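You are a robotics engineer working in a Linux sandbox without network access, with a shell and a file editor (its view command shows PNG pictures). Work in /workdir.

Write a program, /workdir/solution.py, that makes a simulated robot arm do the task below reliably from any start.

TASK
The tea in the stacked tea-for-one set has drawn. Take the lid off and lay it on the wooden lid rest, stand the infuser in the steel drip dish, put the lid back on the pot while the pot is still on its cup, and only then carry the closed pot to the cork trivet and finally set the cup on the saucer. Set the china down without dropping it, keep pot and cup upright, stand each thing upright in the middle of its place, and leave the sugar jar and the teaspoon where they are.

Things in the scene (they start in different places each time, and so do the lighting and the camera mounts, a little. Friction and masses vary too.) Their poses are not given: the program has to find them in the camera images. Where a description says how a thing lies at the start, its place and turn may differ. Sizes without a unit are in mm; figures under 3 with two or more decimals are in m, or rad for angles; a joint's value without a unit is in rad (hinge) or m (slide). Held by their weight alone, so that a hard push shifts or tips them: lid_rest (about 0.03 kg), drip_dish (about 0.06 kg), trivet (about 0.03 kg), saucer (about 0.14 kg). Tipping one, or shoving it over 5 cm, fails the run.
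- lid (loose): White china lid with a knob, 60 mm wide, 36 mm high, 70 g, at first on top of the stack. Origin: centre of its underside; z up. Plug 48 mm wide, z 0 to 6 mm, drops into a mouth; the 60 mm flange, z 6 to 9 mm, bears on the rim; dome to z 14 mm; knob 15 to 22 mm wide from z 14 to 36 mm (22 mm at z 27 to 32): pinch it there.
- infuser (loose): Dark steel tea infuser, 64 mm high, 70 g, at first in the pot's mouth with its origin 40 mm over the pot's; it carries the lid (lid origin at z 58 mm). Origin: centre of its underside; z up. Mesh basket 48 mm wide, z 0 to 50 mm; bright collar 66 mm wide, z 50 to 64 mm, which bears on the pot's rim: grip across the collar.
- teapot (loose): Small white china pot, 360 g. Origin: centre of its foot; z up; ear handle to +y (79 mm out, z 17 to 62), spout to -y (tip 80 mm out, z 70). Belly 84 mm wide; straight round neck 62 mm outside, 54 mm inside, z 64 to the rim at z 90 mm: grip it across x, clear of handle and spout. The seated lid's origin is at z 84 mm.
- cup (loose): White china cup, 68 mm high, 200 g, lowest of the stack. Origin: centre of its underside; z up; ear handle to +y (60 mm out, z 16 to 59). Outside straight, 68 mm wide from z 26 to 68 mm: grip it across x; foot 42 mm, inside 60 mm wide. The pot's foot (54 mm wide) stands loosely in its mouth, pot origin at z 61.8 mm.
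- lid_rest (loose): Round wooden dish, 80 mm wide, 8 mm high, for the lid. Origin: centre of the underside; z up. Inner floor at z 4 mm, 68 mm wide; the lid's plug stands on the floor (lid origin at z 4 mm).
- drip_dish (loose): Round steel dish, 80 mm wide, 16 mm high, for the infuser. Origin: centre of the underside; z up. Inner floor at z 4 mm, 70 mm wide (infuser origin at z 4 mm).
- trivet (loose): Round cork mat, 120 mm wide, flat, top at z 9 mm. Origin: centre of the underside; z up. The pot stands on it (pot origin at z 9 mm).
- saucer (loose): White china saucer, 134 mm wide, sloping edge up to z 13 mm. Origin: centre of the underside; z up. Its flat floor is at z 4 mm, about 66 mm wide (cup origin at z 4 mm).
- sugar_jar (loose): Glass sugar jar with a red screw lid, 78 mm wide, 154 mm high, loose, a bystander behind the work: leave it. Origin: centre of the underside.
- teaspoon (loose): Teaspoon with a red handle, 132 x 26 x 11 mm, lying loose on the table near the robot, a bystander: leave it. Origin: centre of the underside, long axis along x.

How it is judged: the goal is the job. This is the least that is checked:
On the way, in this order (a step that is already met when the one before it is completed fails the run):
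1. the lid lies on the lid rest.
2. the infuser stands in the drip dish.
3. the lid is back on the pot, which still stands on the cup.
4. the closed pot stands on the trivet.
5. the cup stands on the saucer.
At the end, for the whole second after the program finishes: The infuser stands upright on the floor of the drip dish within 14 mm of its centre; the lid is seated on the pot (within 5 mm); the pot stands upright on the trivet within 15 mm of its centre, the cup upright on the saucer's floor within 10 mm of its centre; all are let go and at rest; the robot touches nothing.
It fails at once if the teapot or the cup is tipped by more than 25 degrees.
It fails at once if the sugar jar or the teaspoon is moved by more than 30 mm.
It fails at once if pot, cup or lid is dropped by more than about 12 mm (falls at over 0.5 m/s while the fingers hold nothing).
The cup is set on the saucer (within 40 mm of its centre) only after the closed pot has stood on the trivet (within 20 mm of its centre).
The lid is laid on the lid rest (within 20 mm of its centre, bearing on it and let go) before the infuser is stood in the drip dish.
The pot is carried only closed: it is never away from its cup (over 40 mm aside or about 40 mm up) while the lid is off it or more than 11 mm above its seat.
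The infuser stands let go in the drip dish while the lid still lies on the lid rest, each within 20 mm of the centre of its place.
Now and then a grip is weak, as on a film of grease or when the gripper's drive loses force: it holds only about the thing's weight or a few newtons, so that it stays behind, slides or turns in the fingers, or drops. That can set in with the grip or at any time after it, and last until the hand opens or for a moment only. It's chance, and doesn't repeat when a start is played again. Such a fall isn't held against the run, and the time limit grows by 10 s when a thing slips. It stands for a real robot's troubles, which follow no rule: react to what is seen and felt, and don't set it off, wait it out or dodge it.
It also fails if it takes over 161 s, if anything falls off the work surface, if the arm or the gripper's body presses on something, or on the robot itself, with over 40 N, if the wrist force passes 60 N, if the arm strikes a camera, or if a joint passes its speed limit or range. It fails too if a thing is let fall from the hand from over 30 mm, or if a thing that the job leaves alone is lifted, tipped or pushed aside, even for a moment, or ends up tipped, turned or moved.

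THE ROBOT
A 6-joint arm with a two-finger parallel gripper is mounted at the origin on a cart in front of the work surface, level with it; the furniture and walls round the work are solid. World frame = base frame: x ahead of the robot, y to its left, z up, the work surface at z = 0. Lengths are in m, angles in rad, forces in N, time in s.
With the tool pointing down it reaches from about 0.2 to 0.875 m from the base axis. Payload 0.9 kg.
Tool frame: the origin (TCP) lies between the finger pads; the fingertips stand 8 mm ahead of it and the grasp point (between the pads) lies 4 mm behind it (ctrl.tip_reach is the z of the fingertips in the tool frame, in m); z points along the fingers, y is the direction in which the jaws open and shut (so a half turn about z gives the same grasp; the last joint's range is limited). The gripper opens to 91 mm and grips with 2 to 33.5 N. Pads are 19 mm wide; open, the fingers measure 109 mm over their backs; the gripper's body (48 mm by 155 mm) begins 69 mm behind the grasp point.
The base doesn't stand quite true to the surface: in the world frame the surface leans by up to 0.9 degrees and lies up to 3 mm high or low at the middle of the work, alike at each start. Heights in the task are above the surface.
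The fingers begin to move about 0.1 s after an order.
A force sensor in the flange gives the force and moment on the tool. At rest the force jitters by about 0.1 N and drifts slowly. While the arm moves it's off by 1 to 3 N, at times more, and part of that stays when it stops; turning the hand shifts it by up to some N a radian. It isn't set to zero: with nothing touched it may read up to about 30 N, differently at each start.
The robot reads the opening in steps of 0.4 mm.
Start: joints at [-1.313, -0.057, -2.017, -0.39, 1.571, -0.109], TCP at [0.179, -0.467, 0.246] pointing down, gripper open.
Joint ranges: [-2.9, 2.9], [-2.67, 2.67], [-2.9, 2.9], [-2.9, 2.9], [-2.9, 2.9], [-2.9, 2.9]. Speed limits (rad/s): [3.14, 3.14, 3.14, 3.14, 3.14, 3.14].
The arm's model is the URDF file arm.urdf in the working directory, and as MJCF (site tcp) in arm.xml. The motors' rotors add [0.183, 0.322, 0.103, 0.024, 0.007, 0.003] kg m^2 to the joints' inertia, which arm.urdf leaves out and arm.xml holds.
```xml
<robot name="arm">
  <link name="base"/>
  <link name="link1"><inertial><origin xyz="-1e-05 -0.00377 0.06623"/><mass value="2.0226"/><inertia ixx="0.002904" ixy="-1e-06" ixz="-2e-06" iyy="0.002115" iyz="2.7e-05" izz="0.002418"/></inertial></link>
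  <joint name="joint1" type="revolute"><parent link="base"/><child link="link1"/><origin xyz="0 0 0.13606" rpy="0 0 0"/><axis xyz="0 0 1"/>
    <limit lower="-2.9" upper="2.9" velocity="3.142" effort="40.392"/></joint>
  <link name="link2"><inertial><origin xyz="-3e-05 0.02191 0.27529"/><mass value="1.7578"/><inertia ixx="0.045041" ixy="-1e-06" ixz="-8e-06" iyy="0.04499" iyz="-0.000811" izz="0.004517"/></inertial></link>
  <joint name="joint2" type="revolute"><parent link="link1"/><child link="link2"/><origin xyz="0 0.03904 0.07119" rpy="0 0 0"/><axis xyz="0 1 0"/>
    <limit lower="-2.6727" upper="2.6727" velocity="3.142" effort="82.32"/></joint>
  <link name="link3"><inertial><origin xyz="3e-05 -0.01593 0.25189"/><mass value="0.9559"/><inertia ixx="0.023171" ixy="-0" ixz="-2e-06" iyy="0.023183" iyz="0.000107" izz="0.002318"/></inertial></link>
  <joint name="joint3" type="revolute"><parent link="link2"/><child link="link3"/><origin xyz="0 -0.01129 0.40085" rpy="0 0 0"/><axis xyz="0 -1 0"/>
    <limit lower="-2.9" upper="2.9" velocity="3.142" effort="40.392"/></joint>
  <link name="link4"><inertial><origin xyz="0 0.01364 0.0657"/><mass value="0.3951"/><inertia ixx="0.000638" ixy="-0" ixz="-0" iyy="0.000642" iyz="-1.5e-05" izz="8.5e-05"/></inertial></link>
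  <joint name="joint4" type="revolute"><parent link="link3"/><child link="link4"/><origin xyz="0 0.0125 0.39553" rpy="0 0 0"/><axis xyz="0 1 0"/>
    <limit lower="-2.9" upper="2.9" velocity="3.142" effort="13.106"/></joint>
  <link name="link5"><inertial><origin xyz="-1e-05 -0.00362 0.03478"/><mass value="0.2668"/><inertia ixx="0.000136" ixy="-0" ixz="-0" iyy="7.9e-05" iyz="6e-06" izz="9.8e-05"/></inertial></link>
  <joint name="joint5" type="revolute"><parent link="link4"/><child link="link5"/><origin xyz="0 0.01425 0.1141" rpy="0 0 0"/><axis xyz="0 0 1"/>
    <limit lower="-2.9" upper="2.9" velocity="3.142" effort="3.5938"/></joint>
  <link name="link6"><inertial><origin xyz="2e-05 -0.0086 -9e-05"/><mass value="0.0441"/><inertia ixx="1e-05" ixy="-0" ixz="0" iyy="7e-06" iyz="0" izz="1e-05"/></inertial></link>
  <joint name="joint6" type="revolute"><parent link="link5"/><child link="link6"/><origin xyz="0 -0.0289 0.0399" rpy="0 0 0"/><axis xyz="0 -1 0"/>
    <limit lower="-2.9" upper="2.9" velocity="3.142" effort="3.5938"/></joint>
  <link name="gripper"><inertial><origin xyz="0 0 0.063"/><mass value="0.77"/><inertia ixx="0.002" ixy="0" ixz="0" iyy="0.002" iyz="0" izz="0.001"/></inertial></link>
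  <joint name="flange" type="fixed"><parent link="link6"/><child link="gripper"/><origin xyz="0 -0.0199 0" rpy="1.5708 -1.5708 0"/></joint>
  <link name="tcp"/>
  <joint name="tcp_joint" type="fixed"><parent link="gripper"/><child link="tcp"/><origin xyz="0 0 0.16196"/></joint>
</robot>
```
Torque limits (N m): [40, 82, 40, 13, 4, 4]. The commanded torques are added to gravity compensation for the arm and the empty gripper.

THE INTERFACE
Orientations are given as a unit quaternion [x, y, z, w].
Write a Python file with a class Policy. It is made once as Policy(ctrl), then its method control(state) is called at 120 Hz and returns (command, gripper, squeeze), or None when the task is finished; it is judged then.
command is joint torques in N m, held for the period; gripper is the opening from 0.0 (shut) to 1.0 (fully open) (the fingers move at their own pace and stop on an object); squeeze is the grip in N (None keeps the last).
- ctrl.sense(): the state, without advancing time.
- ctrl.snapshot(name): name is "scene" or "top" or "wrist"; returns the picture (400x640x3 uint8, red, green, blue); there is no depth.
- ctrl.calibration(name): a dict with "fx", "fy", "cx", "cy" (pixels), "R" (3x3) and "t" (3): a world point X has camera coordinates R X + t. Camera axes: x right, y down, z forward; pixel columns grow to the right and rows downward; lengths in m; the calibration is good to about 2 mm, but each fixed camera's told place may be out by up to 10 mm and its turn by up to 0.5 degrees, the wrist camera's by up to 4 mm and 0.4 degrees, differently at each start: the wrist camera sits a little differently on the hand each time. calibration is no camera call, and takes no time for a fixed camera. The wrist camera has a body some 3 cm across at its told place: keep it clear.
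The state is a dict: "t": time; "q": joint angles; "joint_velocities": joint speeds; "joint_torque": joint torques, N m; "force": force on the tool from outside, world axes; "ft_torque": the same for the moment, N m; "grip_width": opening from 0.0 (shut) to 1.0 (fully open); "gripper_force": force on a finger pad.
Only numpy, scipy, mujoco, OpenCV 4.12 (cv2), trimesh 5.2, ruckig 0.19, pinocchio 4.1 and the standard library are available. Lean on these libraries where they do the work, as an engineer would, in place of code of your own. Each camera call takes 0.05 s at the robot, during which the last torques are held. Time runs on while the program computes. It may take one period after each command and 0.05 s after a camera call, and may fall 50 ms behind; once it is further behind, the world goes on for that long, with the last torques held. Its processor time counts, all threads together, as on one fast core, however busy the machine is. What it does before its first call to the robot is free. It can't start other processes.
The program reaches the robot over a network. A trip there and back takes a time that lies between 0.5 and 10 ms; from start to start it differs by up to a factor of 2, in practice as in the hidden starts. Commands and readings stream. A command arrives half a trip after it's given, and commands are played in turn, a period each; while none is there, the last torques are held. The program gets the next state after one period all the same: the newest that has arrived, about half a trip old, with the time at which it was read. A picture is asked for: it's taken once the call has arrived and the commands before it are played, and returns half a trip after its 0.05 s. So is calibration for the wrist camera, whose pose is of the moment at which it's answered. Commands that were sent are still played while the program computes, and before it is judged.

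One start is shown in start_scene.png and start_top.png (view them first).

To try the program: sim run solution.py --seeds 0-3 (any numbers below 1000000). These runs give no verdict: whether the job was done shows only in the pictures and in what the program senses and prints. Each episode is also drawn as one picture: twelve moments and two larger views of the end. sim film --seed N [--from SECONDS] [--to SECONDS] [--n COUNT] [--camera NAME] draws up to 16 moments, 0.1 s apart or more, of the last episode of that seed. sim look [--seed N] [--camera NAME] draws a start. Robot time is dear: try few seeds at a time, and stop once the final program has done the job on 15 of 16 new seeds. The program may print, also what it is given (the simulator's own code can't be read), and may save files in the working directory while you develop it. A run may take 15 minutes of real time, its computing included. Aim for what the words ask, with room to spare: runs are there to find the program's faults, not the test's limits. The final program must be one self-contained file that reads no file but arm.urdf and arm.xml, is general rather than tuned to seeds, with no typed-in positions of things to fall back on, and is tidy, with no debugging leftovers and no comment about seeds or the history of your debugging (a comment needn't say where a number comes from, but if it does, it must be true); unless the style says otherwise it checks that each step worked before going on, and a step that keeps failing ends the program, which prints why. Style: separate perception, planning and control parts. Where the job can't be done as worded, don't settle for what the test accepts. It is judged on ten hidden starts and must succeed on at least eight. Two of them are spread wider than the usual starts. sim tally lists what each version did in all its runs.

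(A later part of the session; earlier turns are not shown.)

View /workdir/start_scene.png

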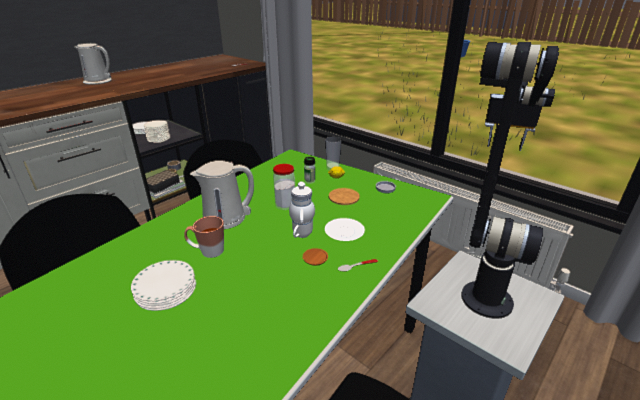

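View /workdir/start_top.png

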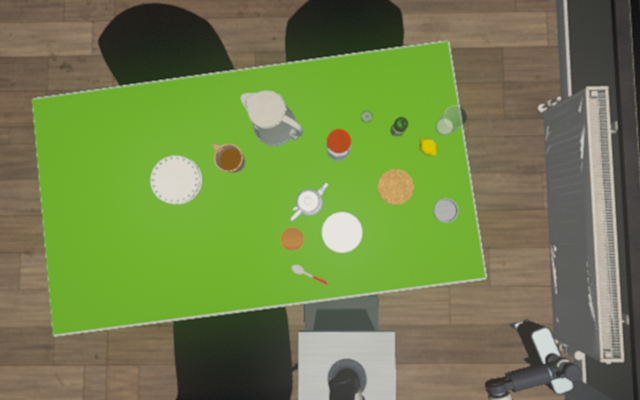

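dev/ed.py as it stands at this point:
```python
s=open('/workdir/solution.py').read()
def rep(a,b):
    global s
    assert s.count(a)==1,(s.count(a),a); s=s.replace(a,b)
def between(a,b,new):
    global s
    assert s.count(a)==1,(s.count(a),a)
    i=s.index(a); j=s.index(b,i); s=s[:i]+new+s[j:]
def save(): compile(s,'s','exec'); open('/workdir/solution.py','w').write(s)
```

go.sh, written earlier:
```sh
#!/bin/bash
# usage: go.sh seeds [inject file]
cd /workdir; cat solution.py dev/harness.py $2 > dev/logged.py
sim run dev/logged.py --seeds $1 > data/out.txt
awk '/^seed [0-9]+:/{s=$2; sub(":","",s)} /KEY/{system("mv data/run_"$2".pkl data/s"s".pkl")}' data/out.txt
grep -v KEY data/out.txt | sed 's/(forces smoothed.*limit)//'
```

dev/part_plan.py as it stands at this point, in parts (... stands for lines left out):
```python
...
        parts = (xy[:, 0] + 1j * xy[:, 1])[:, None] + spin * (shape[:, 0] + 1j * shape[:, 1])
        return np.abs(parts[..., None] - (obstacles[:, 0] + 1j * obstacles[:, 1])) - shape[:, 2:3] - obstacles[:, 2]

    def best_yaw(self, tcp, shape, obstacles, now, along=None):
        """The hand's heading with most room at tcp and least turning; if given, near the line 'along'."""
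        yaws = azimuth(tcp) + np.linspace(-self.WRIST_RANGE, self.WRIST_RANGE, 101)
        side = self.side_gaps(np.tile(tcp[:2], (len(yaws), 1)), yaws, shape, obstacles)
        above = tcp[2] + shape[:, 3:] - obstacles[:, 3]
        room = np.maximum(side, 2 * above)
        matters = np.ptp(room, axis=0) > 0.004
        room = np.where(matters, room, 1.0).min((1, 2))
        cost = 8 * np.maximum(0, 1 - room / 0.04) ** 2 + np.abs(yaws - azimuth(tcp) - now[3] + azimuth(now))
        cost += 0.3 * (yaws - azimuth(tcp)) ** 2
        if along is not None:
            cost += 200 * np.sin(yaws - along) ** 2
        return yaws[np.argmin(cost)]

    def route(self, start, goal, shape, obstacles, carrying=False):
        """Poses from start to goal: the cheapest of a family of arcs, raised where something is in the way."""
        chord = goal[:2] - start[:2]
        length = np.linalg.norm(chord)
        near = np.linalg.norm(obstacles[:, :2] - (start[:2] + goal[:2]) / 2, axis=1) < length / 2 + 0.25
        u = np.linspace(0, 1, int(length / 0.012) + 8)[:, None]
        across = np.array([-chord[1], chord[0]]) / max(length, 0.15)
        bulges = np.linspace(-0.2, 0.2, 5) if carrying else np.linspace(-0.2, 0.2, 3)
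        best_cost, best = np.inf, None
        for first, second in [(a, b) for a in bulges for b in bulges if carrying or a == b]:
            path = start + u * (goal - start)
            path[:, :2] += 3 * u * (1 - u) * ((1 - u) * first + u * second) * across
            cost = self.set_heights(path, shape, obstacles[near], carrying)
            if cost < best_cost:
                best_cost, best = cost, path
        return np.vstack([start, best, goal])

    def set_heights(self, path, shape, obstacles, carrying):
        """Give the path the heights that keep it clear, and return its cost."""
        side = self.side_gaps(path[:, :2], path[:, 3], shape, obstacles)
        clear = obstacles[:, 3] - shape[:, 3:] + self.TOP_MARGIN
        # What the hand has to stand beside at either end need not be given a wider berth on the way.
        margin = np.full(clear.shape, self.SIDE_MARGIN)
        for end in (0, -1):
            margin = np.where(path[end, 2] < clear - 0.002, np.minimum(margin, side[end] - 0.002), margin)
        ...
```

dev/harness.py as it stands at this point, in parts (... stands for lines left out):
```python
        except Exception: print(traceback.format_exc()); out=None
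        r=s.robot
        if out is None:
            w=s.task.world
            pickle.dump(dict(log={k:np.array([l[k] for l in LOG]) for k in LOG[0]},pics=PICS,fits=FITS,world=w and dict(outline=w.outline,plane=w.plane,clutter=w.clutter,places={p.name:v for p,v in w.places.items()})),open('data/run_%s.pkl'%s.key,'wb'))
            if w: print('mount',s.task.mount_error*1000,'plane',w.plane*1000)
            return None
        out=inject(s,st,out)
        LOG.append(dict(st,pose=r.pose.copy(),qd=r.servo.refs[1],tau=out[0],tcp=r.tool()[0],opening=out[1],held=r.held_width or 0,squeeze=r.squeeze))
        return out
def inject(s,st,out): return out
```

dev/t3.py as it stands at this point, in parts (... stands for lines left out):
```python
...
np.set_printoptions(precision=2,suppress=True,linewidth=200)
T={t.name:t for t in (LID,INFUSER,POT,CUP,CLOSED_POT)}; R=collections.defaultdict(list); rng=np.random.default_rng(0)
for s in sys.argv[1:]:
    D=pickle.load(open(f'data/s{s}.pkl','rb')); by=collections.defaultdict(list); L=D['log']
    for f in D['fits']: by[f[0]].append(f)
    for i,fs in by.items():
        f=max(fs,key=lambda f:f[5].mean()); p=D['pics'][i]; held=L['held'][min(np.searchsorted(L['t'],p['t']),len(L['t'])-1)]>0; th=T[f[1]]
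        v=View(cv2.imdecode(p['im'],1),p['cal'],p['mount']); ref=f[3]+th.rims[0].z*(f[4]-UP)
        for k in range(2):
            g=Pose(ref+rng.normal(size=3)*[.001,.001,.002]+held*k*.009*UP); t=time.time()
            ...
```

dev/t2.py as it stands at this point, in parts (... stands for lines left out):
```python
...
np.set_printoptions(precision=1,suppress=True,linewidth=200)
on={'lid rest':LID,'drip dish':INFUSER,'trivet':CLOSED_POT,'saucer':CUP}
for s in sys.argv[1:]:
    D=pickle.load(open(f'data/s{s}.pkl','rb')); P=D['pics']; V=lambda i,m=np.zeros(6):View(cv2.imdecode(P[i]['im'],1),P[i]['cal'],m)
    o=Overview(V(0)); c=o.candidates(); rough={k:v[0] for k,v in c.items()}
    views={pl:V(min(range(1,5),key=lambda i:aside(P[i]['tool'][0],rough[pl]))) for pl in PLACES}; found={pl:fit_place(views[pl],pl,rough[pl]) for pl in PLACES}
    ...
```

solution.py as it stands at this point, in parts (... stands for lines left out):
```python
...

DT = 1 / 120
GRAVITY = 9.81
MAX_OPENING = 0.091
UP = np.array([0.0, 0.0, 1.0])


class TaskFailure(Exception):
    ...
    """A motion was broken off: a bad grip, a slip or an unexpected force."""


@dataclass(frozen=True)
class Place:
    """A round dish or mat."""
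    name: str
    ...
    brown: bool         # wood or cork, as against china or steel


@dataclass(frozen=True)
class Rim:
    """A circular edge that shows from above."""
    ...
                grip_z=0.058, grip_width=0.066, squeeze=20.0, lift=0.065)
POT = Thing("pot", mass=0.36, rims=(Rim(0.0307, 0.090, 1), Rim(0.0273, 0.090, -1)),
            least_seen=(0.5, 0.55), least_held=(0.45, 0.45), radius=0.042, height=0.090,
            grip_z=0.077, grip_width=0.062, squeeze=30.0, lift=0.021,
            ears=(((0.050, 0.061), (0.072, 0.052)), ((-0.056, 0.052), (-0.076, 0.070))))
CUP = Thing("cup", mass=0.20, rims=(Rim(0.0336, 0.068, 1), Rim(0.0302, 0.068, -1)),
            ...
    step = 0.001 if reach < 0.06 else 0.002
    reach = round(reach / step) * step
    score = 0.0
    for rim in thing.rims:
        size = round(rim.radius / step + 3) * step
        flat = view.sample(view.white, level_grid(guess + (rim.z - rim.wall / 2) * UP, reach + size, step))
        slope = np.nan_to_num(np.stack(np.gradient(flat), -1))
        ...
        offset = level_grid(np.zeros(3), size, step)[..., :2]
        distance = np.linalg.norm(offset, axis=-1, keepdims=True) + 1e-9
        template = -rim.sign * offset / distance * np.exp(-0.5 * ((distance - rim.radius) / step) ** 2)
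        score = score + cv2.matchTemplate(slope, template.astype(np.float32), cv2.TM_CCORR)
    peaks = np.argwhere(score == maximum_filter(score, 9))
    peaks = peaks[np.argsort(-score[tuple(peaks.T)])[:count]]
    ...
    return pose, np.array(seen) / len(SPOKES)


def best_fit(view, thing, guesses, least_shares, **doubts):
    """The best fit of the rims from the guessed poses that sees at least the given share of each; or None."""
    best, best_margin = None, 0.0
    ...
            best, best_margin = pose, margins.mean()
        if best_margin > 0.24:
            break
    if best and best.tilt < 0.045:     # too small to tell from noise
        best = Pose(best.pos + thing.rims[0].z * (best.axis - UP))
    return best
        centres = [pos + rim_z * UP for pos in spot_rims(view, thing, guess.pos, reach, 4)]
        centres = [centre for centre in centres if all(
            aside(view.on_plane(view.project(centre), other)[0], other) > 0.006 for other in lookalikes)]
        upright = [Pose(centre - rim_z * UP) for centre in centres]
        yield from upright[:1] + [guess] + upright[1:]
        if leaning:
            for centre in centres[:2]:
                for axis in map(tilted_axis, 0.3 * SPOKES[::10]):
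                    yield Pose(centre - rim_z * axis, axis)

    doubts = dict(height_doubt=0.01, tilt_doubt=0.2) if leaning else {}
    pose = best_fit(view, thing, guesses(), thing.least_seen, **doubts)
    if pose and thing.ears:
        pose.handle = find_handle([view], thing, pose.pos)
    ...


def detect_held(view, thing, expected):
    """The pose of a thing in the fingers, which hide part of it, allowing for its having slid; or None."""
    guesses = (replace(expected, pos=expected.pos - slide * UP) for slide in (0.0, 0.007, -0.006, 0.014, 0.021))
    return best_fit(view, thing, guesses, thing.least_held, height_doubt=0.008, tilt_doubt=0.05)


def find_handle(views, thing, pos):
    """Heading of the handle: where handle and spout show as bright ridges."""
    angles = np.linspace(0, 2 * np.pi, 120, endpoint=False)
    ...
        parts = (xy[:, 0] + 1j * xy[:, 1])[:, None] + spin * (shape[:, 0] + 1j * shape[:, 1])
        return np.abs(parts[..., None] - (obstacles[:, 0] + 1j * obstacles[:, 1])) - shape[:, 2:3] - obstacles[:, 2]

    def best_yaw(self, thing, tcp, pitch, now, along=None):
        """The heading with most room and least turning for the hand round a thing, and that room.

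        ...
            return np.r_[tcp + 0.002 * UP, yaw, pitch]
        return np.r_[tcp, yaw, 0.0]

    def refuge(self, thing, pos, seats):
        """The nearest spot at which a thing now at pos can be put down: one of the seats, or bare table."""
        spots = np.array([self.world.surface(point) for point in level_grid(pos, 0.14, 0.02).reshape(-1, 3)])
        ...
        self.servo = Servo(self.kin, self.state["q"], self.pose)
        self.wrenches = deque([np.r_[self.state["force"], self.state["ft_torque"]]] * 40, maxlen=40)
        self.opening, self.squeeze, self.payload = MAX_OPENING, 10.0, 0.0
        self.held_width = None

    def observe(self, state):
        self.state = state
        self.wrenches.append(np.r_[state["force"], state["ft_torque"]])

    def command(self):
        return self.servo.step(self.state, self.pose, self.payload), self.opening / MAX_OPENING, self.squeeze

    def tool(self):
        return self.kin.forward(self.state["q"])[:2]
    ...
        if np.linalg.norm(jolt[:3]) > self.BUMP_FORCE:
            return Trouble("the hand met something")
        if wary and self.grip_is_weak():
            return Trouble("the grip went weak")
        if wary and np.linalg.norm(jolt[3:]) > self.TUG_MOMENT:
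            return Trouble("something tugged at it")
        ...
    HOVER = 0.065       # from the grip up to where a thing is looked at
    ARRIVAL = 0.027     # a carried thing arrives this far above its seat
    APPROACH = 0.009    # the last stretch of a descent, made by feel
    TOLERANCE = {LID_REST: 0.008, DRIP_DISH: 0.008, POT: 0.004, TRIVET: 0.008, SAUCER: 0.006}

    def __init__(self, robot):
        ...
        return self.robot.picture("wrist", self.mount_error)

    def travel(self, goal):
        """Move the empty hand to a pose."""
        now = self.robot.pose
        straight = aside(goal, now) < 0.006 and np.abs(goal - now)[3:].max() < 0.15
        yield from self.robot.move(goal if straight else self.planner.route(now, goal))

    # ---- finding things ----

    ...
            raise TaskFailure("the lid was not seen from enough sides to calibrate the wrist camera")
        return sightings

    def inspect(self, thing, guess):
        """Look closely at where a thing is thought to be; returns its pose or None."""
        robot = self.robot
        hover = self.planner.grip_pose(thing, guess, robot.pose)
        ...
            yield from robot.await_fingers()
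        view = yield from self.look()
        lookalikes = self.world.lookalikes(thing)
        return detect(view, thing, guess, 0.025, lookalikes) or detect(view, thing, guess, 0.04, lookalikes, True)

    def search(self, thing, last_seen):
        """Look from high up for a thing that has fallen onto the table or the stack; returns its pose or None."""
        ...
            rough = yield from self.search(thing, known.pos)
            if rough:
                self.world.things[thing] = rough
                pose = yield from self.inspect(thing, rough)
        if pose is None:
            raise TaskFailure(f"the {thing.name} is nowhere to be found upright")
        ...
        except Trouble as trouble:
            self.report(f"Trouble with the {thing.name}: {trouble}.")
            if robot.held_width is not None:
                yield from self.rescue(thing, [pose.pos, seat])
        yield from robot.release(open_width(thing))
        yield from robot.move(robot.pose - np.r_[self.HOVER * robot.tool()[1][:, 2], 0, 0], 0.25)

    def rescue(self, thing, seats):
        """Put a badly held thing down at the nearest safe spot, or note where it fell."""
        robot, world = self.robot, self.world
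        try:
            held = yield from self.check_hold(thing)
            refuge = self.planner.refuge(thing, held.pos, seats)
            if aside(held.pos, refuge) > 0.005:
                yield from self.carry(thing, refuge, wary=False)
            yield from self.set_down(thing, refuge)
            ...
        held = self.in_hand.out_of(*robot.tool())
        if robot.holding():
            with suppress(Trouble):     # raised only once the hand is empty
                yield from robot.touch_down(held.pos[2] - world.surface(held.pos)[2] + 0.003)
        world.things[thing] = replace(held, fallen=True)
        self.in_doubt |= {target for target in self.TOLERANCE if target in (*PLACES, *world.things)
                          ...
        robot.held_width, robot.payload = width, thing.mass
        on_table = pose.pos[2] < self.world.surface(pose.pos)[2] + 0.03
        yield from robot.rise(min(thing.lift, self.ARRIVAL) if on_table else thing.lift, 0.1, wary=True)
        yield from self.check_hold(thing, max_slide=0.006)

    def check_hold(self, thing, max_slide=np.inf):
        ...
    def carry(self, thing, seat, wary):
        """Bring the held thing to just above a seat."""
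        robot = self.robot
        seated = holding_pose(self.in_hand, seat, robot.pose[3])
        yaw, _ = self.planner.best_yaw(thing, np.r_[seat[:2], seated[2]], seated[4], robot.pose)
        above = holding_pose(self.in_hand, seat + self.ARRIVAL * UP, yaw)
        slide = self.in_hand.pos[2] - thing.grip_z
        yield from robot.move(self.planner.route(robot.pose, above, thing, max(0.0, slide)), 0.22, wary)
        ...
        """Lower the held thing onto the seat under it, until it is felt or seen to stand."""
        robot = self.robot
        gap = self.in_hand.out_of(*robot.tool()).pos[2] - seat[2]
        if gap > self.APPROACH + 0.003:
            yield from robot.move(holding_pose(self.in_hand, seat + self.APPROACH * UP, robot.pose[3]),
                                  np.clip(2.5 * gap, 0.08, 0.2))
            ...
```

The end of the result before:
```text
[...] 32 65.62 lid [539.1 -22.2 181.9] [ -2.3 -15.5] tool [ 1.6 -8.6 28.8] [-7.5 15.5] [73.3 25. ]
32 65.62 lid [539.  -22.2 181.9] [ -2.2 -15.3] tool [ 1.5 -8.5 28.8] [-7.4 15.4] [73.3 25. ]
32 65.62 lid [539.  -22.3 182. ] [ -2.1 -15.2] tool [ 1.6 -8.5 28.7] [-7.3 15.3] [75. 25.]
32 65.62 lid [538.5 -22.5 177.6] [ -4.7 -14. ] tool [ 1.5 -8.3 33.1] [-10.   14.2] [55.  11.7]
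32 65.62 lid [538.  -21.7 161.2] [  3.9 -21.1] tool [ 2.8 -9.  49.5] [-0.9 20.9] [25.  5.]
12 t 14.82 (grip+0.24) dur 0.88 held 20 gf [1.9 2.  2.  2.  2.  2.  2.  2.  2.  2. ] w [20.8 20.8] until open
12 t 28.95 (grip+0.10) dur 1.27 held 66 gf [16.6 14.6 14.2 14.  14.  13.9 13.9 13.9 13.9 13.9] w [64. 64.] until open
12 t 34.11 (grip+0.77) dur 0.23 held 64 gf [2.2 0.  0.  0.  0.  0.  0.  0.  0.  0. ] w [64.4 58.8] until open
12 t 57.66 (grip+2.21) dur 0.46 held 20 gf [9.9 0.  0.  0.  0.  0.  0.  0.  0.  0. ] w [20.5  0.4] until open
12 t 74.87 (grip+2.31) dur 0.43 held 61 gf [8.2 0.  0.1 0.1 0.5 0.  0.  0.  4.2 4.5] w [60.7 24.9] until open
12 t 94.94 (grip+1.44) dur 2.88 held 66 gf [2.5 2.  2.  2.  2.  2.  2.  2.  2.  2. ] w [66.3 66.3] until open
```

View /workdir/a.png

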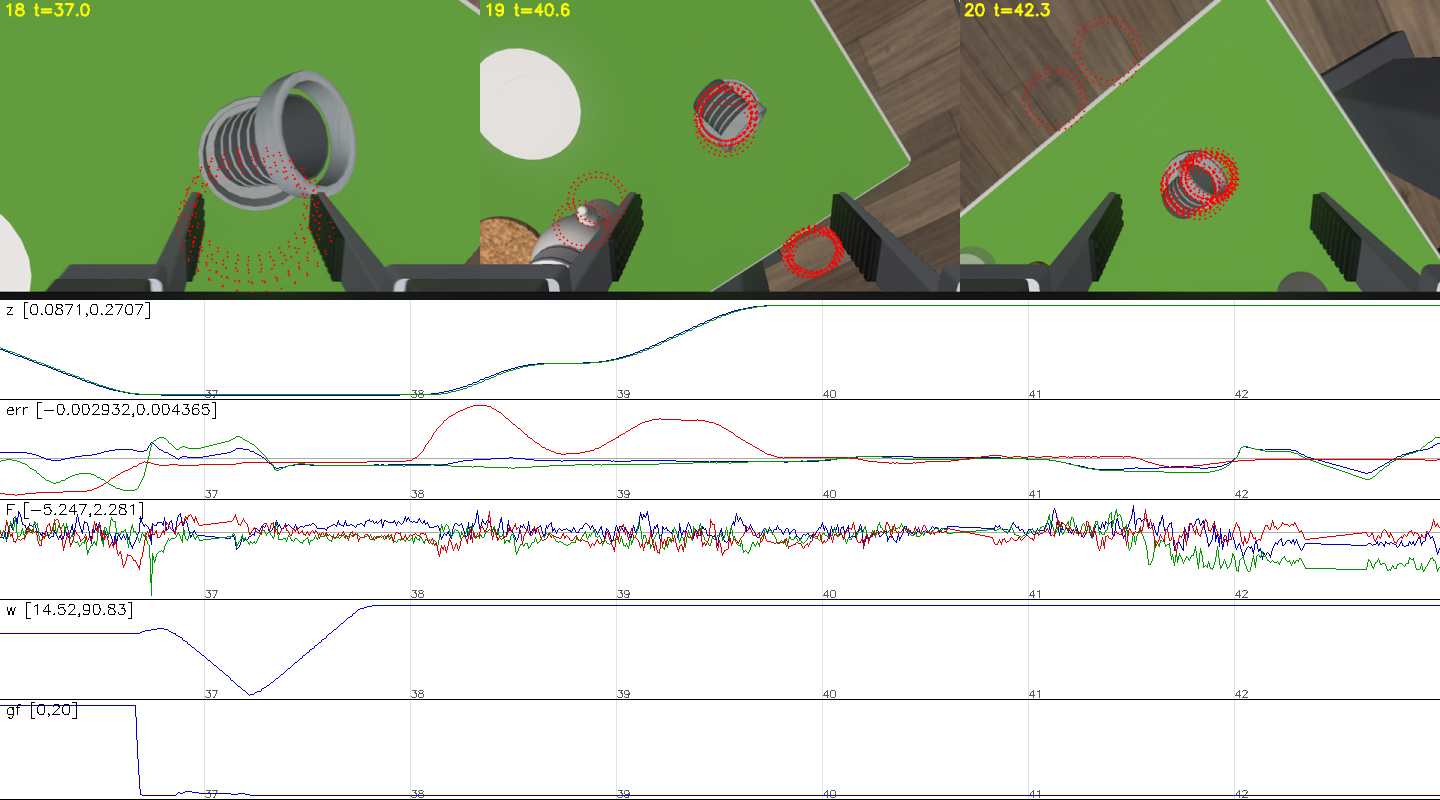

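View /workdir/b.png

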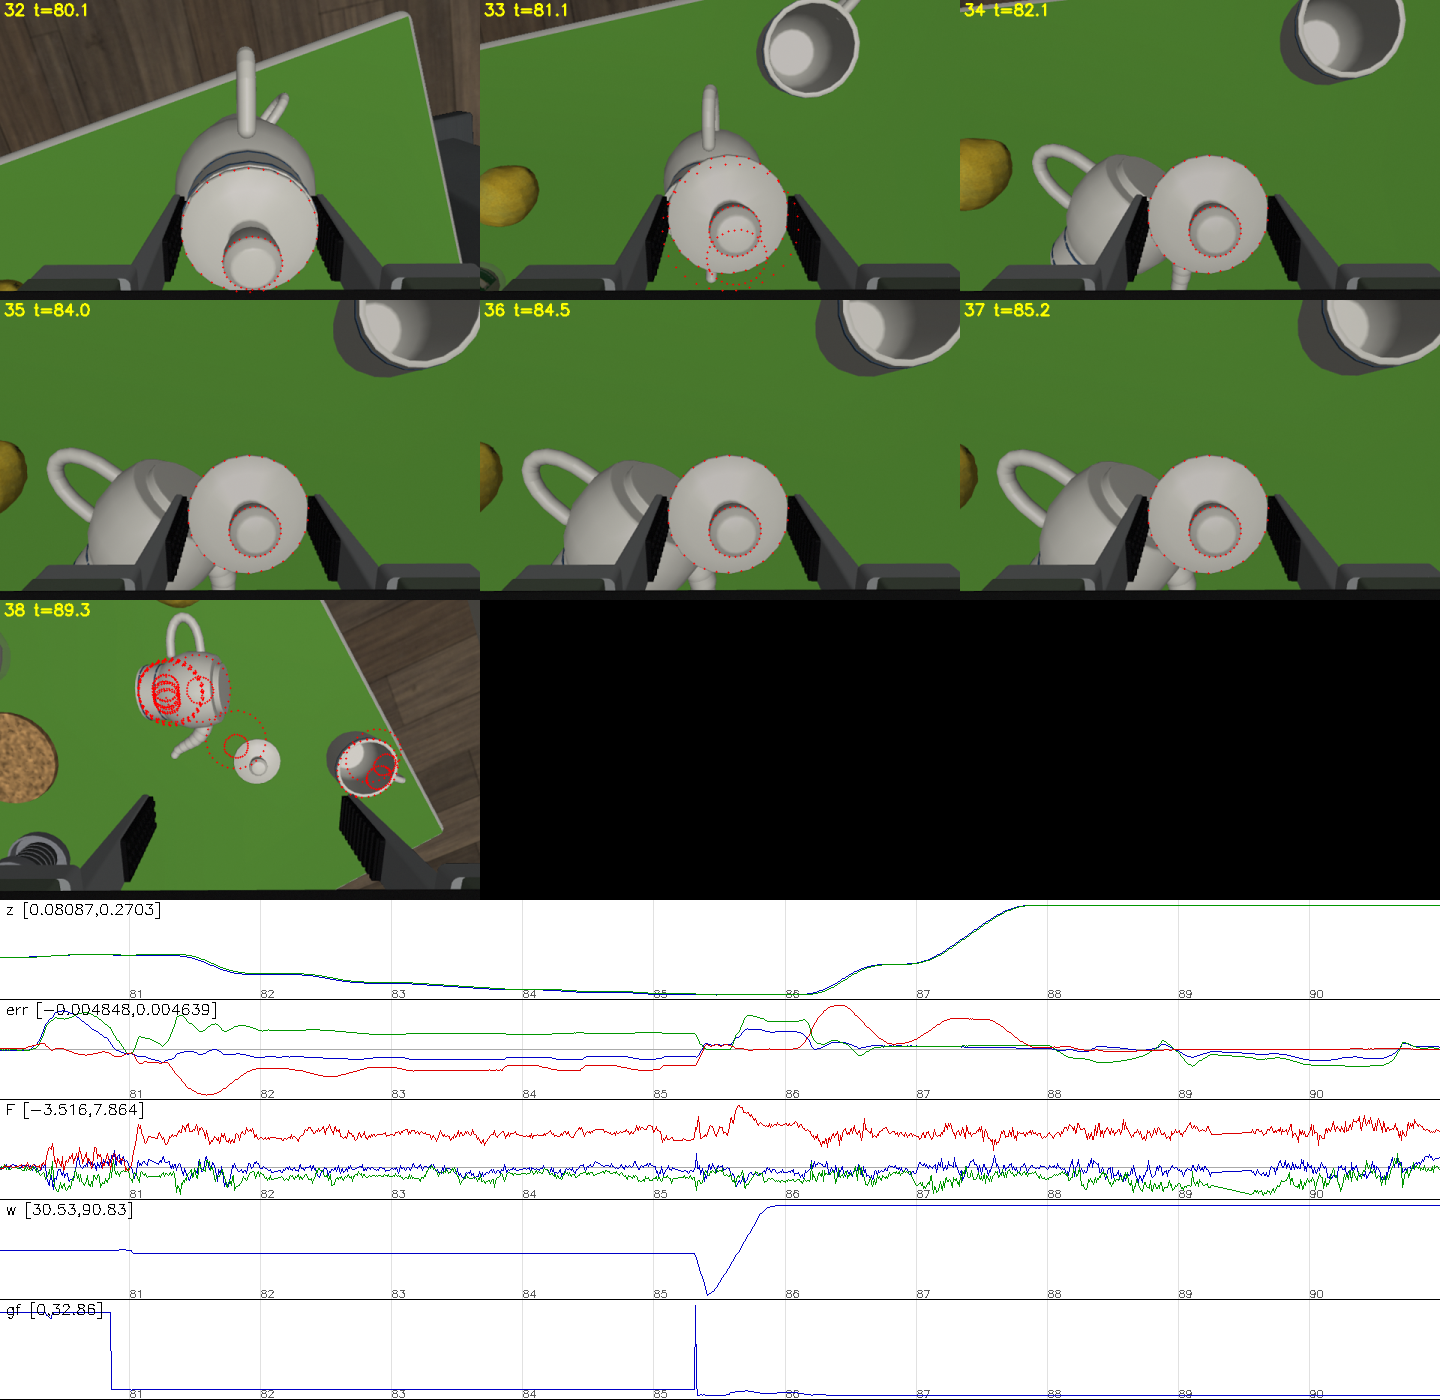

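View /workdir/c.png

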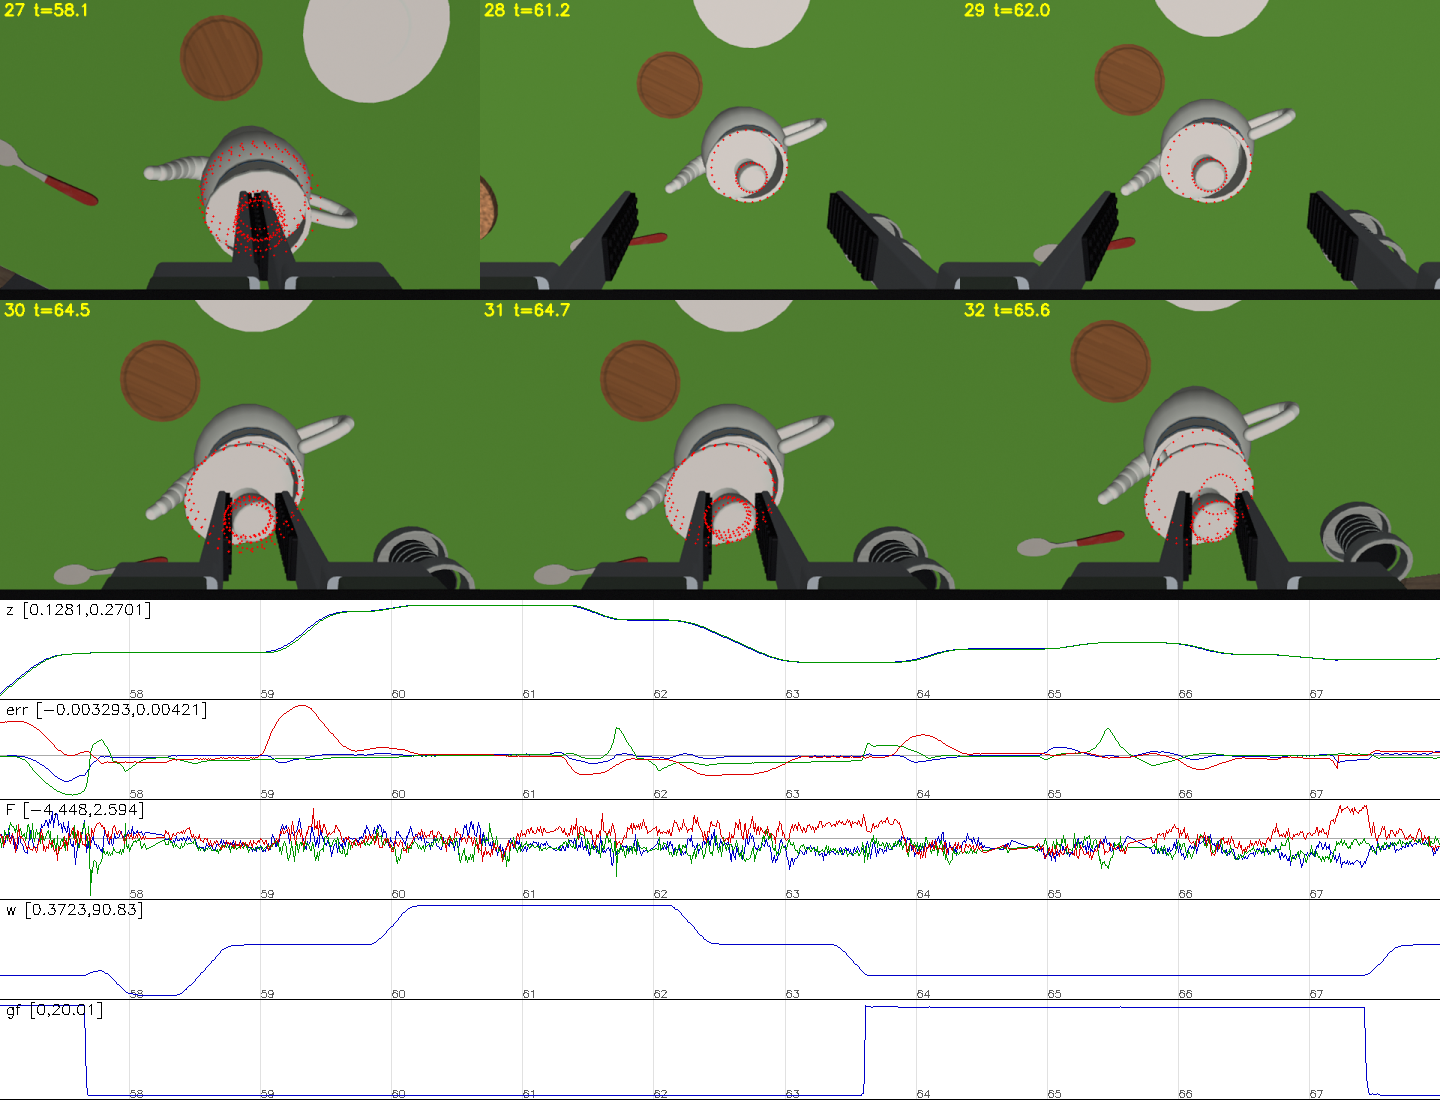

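```bash
cd /workdir; python - <<'E'
import sys; sys.path.insert(0,'dev'); from ed import *
rep('''@dataclass(frozen=True)
class Place''','''class WeakGrip(Trouble):
    """The pads have lost force, though the thing may still be between them."""


@dataclass(frozen=True)
class Place''')
rep("MAX_OPENING = 0.091\n","MAX_OPENING = 0.091\nMAX_SQUEEZE = 33.5\n")
rep("grip_z=0.077","grip_z=0.0755")
rep("    for rim in thing.rims:\n        size","    for rim, weight in zip(thing.rims, thing.least_seen):\n        size")
rep("score = score + cv2.matchTemplate","score = score + weight * cv2.matchTemplate")
between("def best_fit","    if best and best.tilt",'''def best_fit(view, thing, guesses, least_shares, good_share, **doubts):
    """The best fit from the guessed poses that sees the least shares of the rims, or None.

    Further guesses are skipped once a fit sees the good share.
    """
    best, best_share = None, 0.0
    for guess in guesses:
        pose, shares = fit_rims(view, thing, guess, **doubts)
        if (shares > least_shares).all() and shares.mean() > best_share + 0.02 and abs(pose.pos - guess.pos)[2] < 0.015:
            best, best_share = pose, shares.mean()
        if best_share > good_share:
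            break
''')
rep("guesses(), thing.least_seen, **doubts)","guesses(), thing.least_seen, 0.9 if leaning else 0.75, **doubts)")
between("    guesses = (replace(expected","def find_handle",'''    slid = [replace(expected, pos=expected.pos - slide * UP) for slide in (0.0, 0.007, -0.006, 0.014, 0.021)]
    grip = expected.pos + thing.grip_z * expected.axis
    turned = [Pose(grip - thing.grip_z * axis, axis) for axis in map(tilted_axis, 0.2 * SPOKES[::15])]
    return best_fit(view, thing, slid + turned, thing.least_held, np.mean(thing.least_held) + 0.24,
                    height_doubt=0.008, tilt_doubt=0.05)


''')
rep("which hide part of it, allowing for its having slid; or None","which hide part of it; it may have slid or turned. Or None")
rep("[Pose(centre - rim_z * UP) for centre in centres]","[Pose(centre - rim_z * UP) for centre in centres]")
rep('''            for centre in centres[:2]:
                for axis in map(tilted_axis, 0.3 * SPOKES[::10]):
                    yield Pose(centre - rim_z * axis, axis)
''','''            for pose in upright[:2]:
                for pivot in {rim.z for rim in thing.rims}:
                    for axis in map(tilted_axis, 0.28 * SPOKES[::10]):
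                        yield Pose(pose.pos + pivot * (UP - axis), axis)
''')
between("    def best_yaw","    def refuge",'''    def best_yaw(self, tcp, shape, obstacles, now, along=None):
        """The heading with most room and least turning for the hand at tcp, and that room.

        If 'along' is given, the heading keeps near that line.
        """
        obstacles = obstacles[np.linalg.norm(obstacles[:, :2] - tcp[:2], axis=1) < 0.25]
        turns = np.linspace(-self.WRIST_RANGE, self.WRIST_RANGE, 101)
        yaws = azimuth(tcp) + turns
        side = self.side_gaps(np.tile(tcp[:2], (len(yaws), 1)), yaws, shape, obstacles)
        room = np.maximum(side, 2 * (tcp[2] + shape[:, 3:] - obstacles[:, 3]))
        room = room[:, np.ptp(room, axis=0) > 0.008].min(1, initial=1.0)    # only what turning can change
        cost = 8 * np.maximum(0, 1 - room / 0.04) ** 2 + np.abs(turns - now[3] + azimuth(now)) + 0.3 * turns ** 2
        if along is not None:
            skew = np.abs(np.sin(yaws - along))
            cost += np.where(skew < 0.3, 50 * skew ** 2, np.inf)
        return yaws[np.argmin(cost)], room[np.argmin(cost)]

    def grip_pose(self, thing, pose, now):
        """How the hand grips a thing: along its axis, or leaning away if it has fallen beside the stack."""
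        tcp, obstacles = pose.pos + thing.grip_z * pose.axis, self.world.obstacles(thing)
        along = pose.handle if thing.ears else azimuth(pose.axis) if pose.tilt > 0.08 else None
        yaw, room = self.best_yaw(tcp, hand_shape(open_width(thing)), obstacles, now, along)
        if room < 0.01 and not thing.ears and 0.04 < aside(tcp, self.world.things[CUP].pos) < 0.11:
            options = [(*self.best_yaw(tcp, hand_shape(open_width(thing), pitch=pitch), obstacles, now), pitch)
                       for pitch in (-0.4, 0.4)]
            yaw, _, pitch = max(options, key=lambda option: option[1])
            return np.r_[tcp + 0.002 * UP, yaw, pitch]
        return np.r_[tcp, yaw, -np.arctan2(pose.axis @ heading(yaw), pose.axis[2])]

    def seat_yaw(self, thing, seated, now):
        """The heading with which to set a thing down, given the tool pose 'seated' at any heading."""
        obstacles = self.world.obstacles(thing)
        if thing is CLOSED_POT:     # leave room for the cup
            obstacles = np.vstack([obstacles, [*self.world.places[SAUCER][:2], 0.05, CUP.height]])
        return self.best_yaw(seated[:3], hand_shape(open_width(thing), thing, seated[4]), obstacles, now)[0]

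''')
rep('''        seated = holding_pose(self.in_hand, seat, robot.pose[3])
        yaw, _ = self.planner.best_yaw(thing, np.r_[seat[:2], seated[2]], seated[4], robot.pose)
''','''        yaw = self.planner.seat_yaw(thing, holding_pose(self.in_hand, seat, robot.pose[3]), robot.pose)
''')
rep('''return Trouble("the grip went weak")''','''return WeakGrip("the grip went weak")''')
rep('''        return self.servo.step(self.state, self.pose, self.payload), self.opening / MAX_OPENING, self.squeeze
''','''        """Torques, opening and squeeze. A grip that is felt to weaken is tightened."""
        squeeze = MAX_SQUEEZE if self.tightened else self.squeeze
        return self.servo.step(self.state, self.pose, self.payload), self.opening / MAX_OPENING, squeeze
''')
rep('''state["ft_torque"]])

''','''state["ft_torque"]])
        self.tightened = self.holding() and (self.tightened or self.grip_is_weak())

''')
rep("        self.held_width = None\n","        self.held_width = None      # opening at which the present load was gripped\n        self.tightened = False\n")
rep('''    def inspect(self, thing, guess):
''','''    def inspect(self, thing, guess, leaning=False):
''')
rep('''        return detect(view, thing, guess, 0.025, lookalikes) or detect(view, thing, guess, 0.04, lookalikes, True)
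''','''        pose = None if leaning else detect(view, thing, guess, 0.025, lookalikes)
        if pose is None or np.linalg.norm(pose.pos - guess.pos) > 0.005:
            return detect(view, thing, guess, 0.04, lookalikes, leaning=True) or pose
        return pose
''')
rep("self.inspect(thing, rough)","self.inspect(thing, rough, leaning=True)")
rep('''        """Move the empty hand to a pose."""
        now = self.robot.pose
        straight = aside(goal, now) < 0.006 and np.abs(goal - now)[3:].max() < 0.15
        yield from self.robot.move(goal if straight else self.planner.route(now, goal))
''','''        """Move the empty hand to a pose. If it meets something, try once more from high above."""
        robot = self.robot
        straight = aside(goal, robot.pose) < 0.006 and np.abs(goal - robot.pose)[3:].max() < 0.15
        try:
            yield from robot.move(goal if straight else self.planner.route(robot.pose, goal))
        except Trouble as trouble:
            self.report(f"Trouble on the way: {trouble}.")
            yield from robot.rise(max(0.0, self.SURVEY_HEIGHT - robot.pose[2]), 0.15)
            yield from robot.move(self.planner.route(robot.pose, np.r_[goal[:2], self.SURVEY_HEIGHT, goal[3:]]))
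            yield from robot.move(goal, 0.12)
''')
rep("self.rescue(thing, [pose.pos, seat])","self.rescue(thing, pose.pos, seat, isinstance(trouble, WeakGrip))")
between("    def rescue","            if aside(held.pos, refuge)",'''    def rescue(self, thing, origin, seat, went_weak):
        """Put a badly held thing down at the nearest safe spot, or note where it fell.

        A thing under way goes on to its seat if the grip is firm again and has hardly slid.
        """
        robot, world = self.robot, self.world
        try:
            held = yield from self.check_hold(thing)
            sound = went_weak and not robot.grip_is_weak() and self.in_hand.pos[2] < thing.grip_z + self.MAX_SLIDE
            under_way = aside(held.pos, origin) > 0.005
            refuge = seat if sound and under_way else self.planner.refuge(thing, held.pos, [origin, seat])
''')
rep("robot.touch_down(held.pos[2] - world.surface(held.pos)[2] + 0.003)","robot.touch_down(robot.pose[2] - world.surface(held.pos)[2] - 0.012)")
rep("max_slide=0.006)","max_slide=self.MAX_SLIDE)")
rep("    TOLERANCE = {","    MAX_SLIDE = 0.006\n    TOLERANCE = {")
rep("if gap > self.APPROACH + 0.003:","if gap > self.APPROACH - 0.002:")
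save()
E
python - <<'E'
s=open('dev/harness.py').read()
s=s.replace("            w=s.task.world\n","            w=s.task.world; r.picture('top'); print('min model clearance',CLR)\n")
s=s.replace("        out=inject(s,st,out)\n","        out=inject(s,st,out); clearance(s,st)\n")
s+='''
CLR={}; ROUTE={}
_route=Planner.route
def route(self,start,goal,held=None,slide=0.):
    ROUTE.update(held=held,start=start.copy(),goal=goal.copy(),obs=self.world.obstacles(held)); return _route(self,start,goal,held,slide)
Planner.route=route
def clearance(s,st):
    r=s.robot
    if not ROUTE or len(LOG)%3: return
    if np.abs(r.pose-ROUTE['goal']).max()<1e-3: ROUTE.clear(); return
    p=r.tool()[0]; sh=hand_shape(r.width(),ROUTE['held'],r.pose[4]); o=ROUTE['obs']
    side=Planner.side_gaps(p[None,:2],r.pose[3:4],sh,o)[0]; up=p[2]+sh[:,3:]-o[:,3]
    d=np.where((side>0)&(up>0),np.hypot(side,up),np.maximum(side,up)); k='load' if ROUTE['held'] else 'empty'
    if d.min()*1e3<CLR.get(k,(99,))[0]: CLR[k]=(round(float(d.min())*1e3,1),round(st['t'],1),round(float(o[np.unravel_index(d.argmin(),d.shape)[1],3]),3))
'''
open('dev/harness.py','w').write(s)
E
cat > dev/t4.py <<'E'
import pickle,sys,time
sys.path.insert(0,'.'); from solution import *
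np.set_printoptions(precision=3,suppress=True)
D=pickle.load(open('data/s12.pkl','rb'))
for i in (28,29):
    p=D['pics'][i]; t=time.time(); print(detect(View(cv2.imdecode(p['im'],1),p['cal'],p['mount']),LID,Pose(np.array([.5385,-.0222,.1559 if i==29 else .161])),.04,leaning=True),time.time()-t)
from scipy.signal import lfilter
f=lambda x,n:lfilter(np.ones(n)/n,1,x,axis=0)
for s in (2,3,4,6,7,8):
    L=pickle.load(open(f'data/s{s}.pkl','rb'))['log']; v=np.linalg.norm(np.gradient(L['pose'][:,:4],axis=0),axis=1)*120
    print(s,np.linalg.norm(f(L['force'],4)-f(L['force'],40),axis=1)[40:][v[40:]>.03].max())
E
python dev/t4.py
for g in 0.55 1.3; do echo gain $g; sed "s/cv2.imdecode(p\['im'\],1)/np.clip(cv2.imdecode(p['im'],1)*$g,0,255)/" dev/t3.py > dev/t3g.py; python dev/t3g.py 2 3 4 7 | cut -c1-70; sed "s/cv2.imdecode(P\[i\]\['im'\],1)/np.clip(cv2.imdecode(P[i]['im'],1)*$g,0,255)/" dev/t2.py > dev/t2g.py; python dev/t2g.py 4 7; done
```

```bash
cd /workdir; dev/go.sh 25,27,28,38,39,45
```

```text
Pose(pos=array([ 0.54 , -0.014,  0.152]), axis=array([-0.157, -0.279,  0.947]), handle=0.0, fallen=False) 0.786510705947876
Pose(pos=array([ 0.54 , -0.014,  0.151]), axis=array([-0.154, -0.279,  0.948]), handle=0.0, fallen=False) 0.5392358303070068
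2 3.970751983340915
3 3.788908086572614
4 3.882988564981885
6 4.83409824869834
7 4.1704833864490976
8 5.45829282323258
gain 0.55
3 28 cup False 0 None
('closed pot', False) [ 0.83  1.    0.03  0.3  -0.45] [ 0.93  1.    0.
('closed pot', True) [ 0.73  0.52  0.02 -1.02  0.03] [ 0.83  0.66  0.0
('cup', False) [ 0.48  0.8   0.02 -0.4  -0.01] [ 0.98  0.98  0.03 -0.0
('cup', True) [ 0.72  0.67  0.01 -0.64  0.33] [ 0.82  0.75  0.02 -0.42
('infuser', False) [ 0.92  0.93  0.02 -0.73 -0.39] [ 0.99  0.98  0.02 
('infuser', True) [ 0.85  0.97  0.01 -1.11 -0.49] [ 0.98  1.    0.02 -
('lid', False) [  0.87   0.57   0.02 -16.76  -0.57] [1.   1.   0.02 0.
('lid', True) [ 0.8   0.37  0.01 -1.17 -0.33] [ 0.8   0.42  0.02 -0.73
('pot', False) [ 0.95  0.75  0.02 -0.32  0.01] [ 0.97  0.9   0.03 -0.1
4 0.24 [-0.2  2.5 -3.9  5.  -0.   3.4] [-0.9  3.8 -1. ] rough err 6 lid views [-0.1 -0.2  0.1] [ 0.1 -0.1 -0.2] [-0.1  0.1 -0.3] plane res [ 1.   0.7  0.1 -1.3 -0.5]
     lid rest [ 1.5  0.1 -0.4]     drip dish [ 0.4  0.1 -1.7]     trivet [ 5.4 -1.9  0.1]     saucer [ 0.5 -0.6 -0.2]
7 0.30 [ 1.3  0.8 -0.3  7.6 -2.8  3. ] [-6.9 13.9  1.9] rough err 1 lid views [ 0.   0.1 -0.1] [-0.1  0.  -0.1] [ 0.  -0.2  0.1] plane res [-0.3  0.3  0.2  0.  -0.2]
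     lid rest [ 1.3 -1.8  0.8]     drip dish [ 0.7  0.2 -0.3]     trivet [ 2.7 -3.   0.6]     saucer [ 1.2 -0.2  0. ]
gain 1.3
3 28 cup False 0 None
7 7 lid False 0 None
('closed pot', False) [ 0.9   1.    0.02  0.48 -0.59] [ 0.94  1.    0.
('closed pot', True) [ 0.73  0.52  0.01 -1.09  0.04] [ 0.82  0.67  0.0
('cup', False) [ 0.48  0.8   0.02 -0.42 -0.11] [ 0.97  0.98  0.02 -0.1
('cup', True) [ 0.73  0.65  0.01 -0.58  0.29] [ 0.82  0.76  0.02 -0.35
('infuser', False) [ 0.92  0.93  0.02 -0.73 -0.32] [ 0.99  0.98  0.03 
('infuser', True) [ 0.85  0.97  0.01 -1.11 -0.47] [ 0.98  1.    0.02 -
('lid', False) [  0.85   0.4    0.01 -16.66  -0.71] [1.   1.   0.02 0.
('lid', True) [ 0.8   0.4   0.01 -1.28 -0.15] [ 0.82  0.47  0.03 -0.63
('pot', False) [ 0.97  0.87  0.02 -0.4  -0.06] [ 0.99  0.92  0.03 -0.1
4 0.22 [-0.   3.1 -3.3  7.4 -0.8  3.3] [-1.2  3.6 -0.9] rough err 6 lid views [-0.1 -0.2  0.2] [ 0.1 -0.2 -0.4] [-0.2  0.1 -0.2] plane res [ 0.8  0.6  0.  -1.1 -0.4]
     lid rest [ 1.2 -0.1 -0.5]     drip dish [-0.1  0.4 -1.7]     trivet [ 5.  -2.   0.3]     saucer [ 0.1 -0.3 -0.4]
7 0.18 [ 1.3  1.  -0.1  8.3 -2.9  3. ] [-6.8 13.6  2.8] rough err 1 lid views [ 0.   0.2 -0.3] [-0.1 -0.  -0.3] [ 0.2 -0.2  0.4] plane res [-0.3  0.3  0.2  0.  -0.2]
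     lid rest [ 1.2 -1.7  0.8]     drip dish [ 0.6  0.2 -0.4]     trivet [ 2.6 -2.9  0.7]     saucer [ 0.9 -0.2 -0.5]
```

```text
seed 25: ran (70.56 s, 0.46 s of it while the program computed)
  peaks : {'wrist_N': 5.61, 'joint_speed': 0.57}
  printed:
    [ 22.2 s] The lid is on the lid rest, 0.4 mm off centre.
    [ 34.6 s] The infuser is on the drip dish, 1.3 mm off centre.
    [ 48.5 s] The lid is on the pot, 0.9 mm off centre.
    [ 58.2 s] The closed pot is on the trivet, 1.4 mm off centre.
    [ 69.0 s] The cup is on the saucer, 0.8 mm off centre.
    [ 69.0 s] The job is done.
    min model clearance {'empty': (12.5, 58.3, 0.133), 'load': (9.8, 52.3, 0.078)}
    mount [ 2.1 -1.3 -3.1  1.6  2.7  2.7] plane [-0.4  5.4 -0.8]
seed 27: ran (79.01 s, 0.42 s of it while the program computed)
  peaks : {'wrist_N': 5.31, 'joint_speed': 0.57}
  printed:
    [ 25.8 s] The lid is on the lid rest, 0.9 mm off centre.
    [ 38.7 s] The infuser is on the drip dish, 0.7 mm off centre.
    [ 57.4 s] The lid is on the pot, 0.1 mm off centre.
    [ 67.6 s] The closed pot is on the trivet, 1.0 mm off centre.
    [ 77.5 s] The cup is on the saucer, 0.3 mm off centre.
    [ 77.5 s] The job is done.
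    min model clearance {'empty': (5.2, 44.3, 0.24), 'load': (4.9, 47.6, 0.24)}
    mount [-2.5  2.  -5.   5.4 -3.2 -2.8] plane [-3.  10.8  4.7]
seed 28: ran (70.32 s, 0.34 s of it while the program computed)
  peaks : {'wrist_N': 5.72, 'joint_speed': 0.58}
  printed:
    [ 21.6 s] The lid is on the lid rest, 0.5 mm off centre.
    [ 34.5 s] The infuser is on the drip dish, 1.3 mm off centre.
    [ 48.8 s] The lid is on the pot, 1.2 mm off centre.
    [ 57.5 s] The closed pot is on the trivet, 1.5 mm off centre.
    [ 68.8 s] The cup is on the saucer, 0.7 mm off centre.
    [ 68.8 s] The job is done.
    min model clearance {'empty': (12.7, 57.6, 0.13), 'load': (9.9, 52.3, 0.075)}
    mount [ 1.7  2.2 -1.7 -2.  -1.7 -2.2] plane [ 0.2  0.9 -0.4]
seed 38: ran (65.77 s, 0.35 s of it while the program computed)
  peaks : {'wrist_N': 6.16, 'joint_speed': 0.56}
  printed:
    [ 21.5 s] The lid is on the lid rest, 0.1 mm off centre.
    [ 32.9 s] The infuser is on the drip dish, 0.3 mm off centre.
    [ 44.9 s] The lid is on the pot, 0.9 mm off centre.
    [ 53.1 s] The closed pot is on the trivet, 1.3 mm off centre.
    [ 64.2 s] The cup is on the saucer, 0.9 mm off centre.
    [ 64.2 s] The job is done.
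    min model clearance {'empty': (12.7, 53.2, 0.13), 'load': (8.0, 48.5, 0.076)}
    mount [-1.5 -2.1 -2.5  1.4  1.2 -1.9] plane [-0.3  4.5  1.9]
seed 39: ran (65.24 s, 0.47 s of it while the program computed)
  peaks : {'wrist_N': 4.78, 'joint_speed': 0.57}
  printed:
    [ 21.5 s] The lid is on the lid rest, 0.2 mm off centre.
    [ 33.2 s] The infuser is on the drip dish, 0.6 mm off centre.
    [ 45.7 s] The lid is on the pot, 0.8 mm off centre.
    [ 54.8 s] The closed pot is on the trivet, 0.9 mm off centre.
    [ 63.7 s] The cup is on the saucer, 0.6 mm off centre.
    [ 63.7 s] The job is done.
    min model clearance {'empty': (12.8, 54.9, 0.132), 'load': (8.6, 49.4, 0.078)}
    mount [-2.6  1.5 -2.1  1.9  2.6  0.7] plane [-1.6  7.   5.1]
seed 45: ran (70.17 s, 0.44 s of it while the program computed)
  peaks : {'wrist_N': 5.91, 'joint_speed': 0.58}
  printed:
    [ 23.0 s] The lid is on the lid rest, 0.5 mm off centre.
    [ 34.2 s] The infuser is on the drip dish, 0.6 mm off centre.
    [ 48.7 s] The lid is on the pot, 0.5 mm off centre.
    [ 57.7 s] The closed pot is on the trivet, 1.3 mm off centre.
    [ 68.6 s] The cup is on the saucer, 0.3 mm off centre.
    [ 68.6 s] The job is done.
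    min model clearance {'empty': (12.3, 57.8, 0.135), 'load': (10.1, 52.2, 0.076)}
    mount [-0.1 -0.1 -6.   7.4 -2.1 -2.5] plane [-3.9 12.4  3.3]
seed 25 drawn, picture: /workdir/pics/film_25_25.png
seed 27 drawn, picture: /workdir/pics/film_25_27.png
seed 28 drawn, picture: /workdir/pics/film_25_28.png
seed 38 drawn, picture: /workdir/pics/film_25_38.png
seed 39 drawn, picture: /workdir/pics/film_25_39.png
seed 45 drawn, picture: /workdir/pics/film_25_45.png
6 run
```

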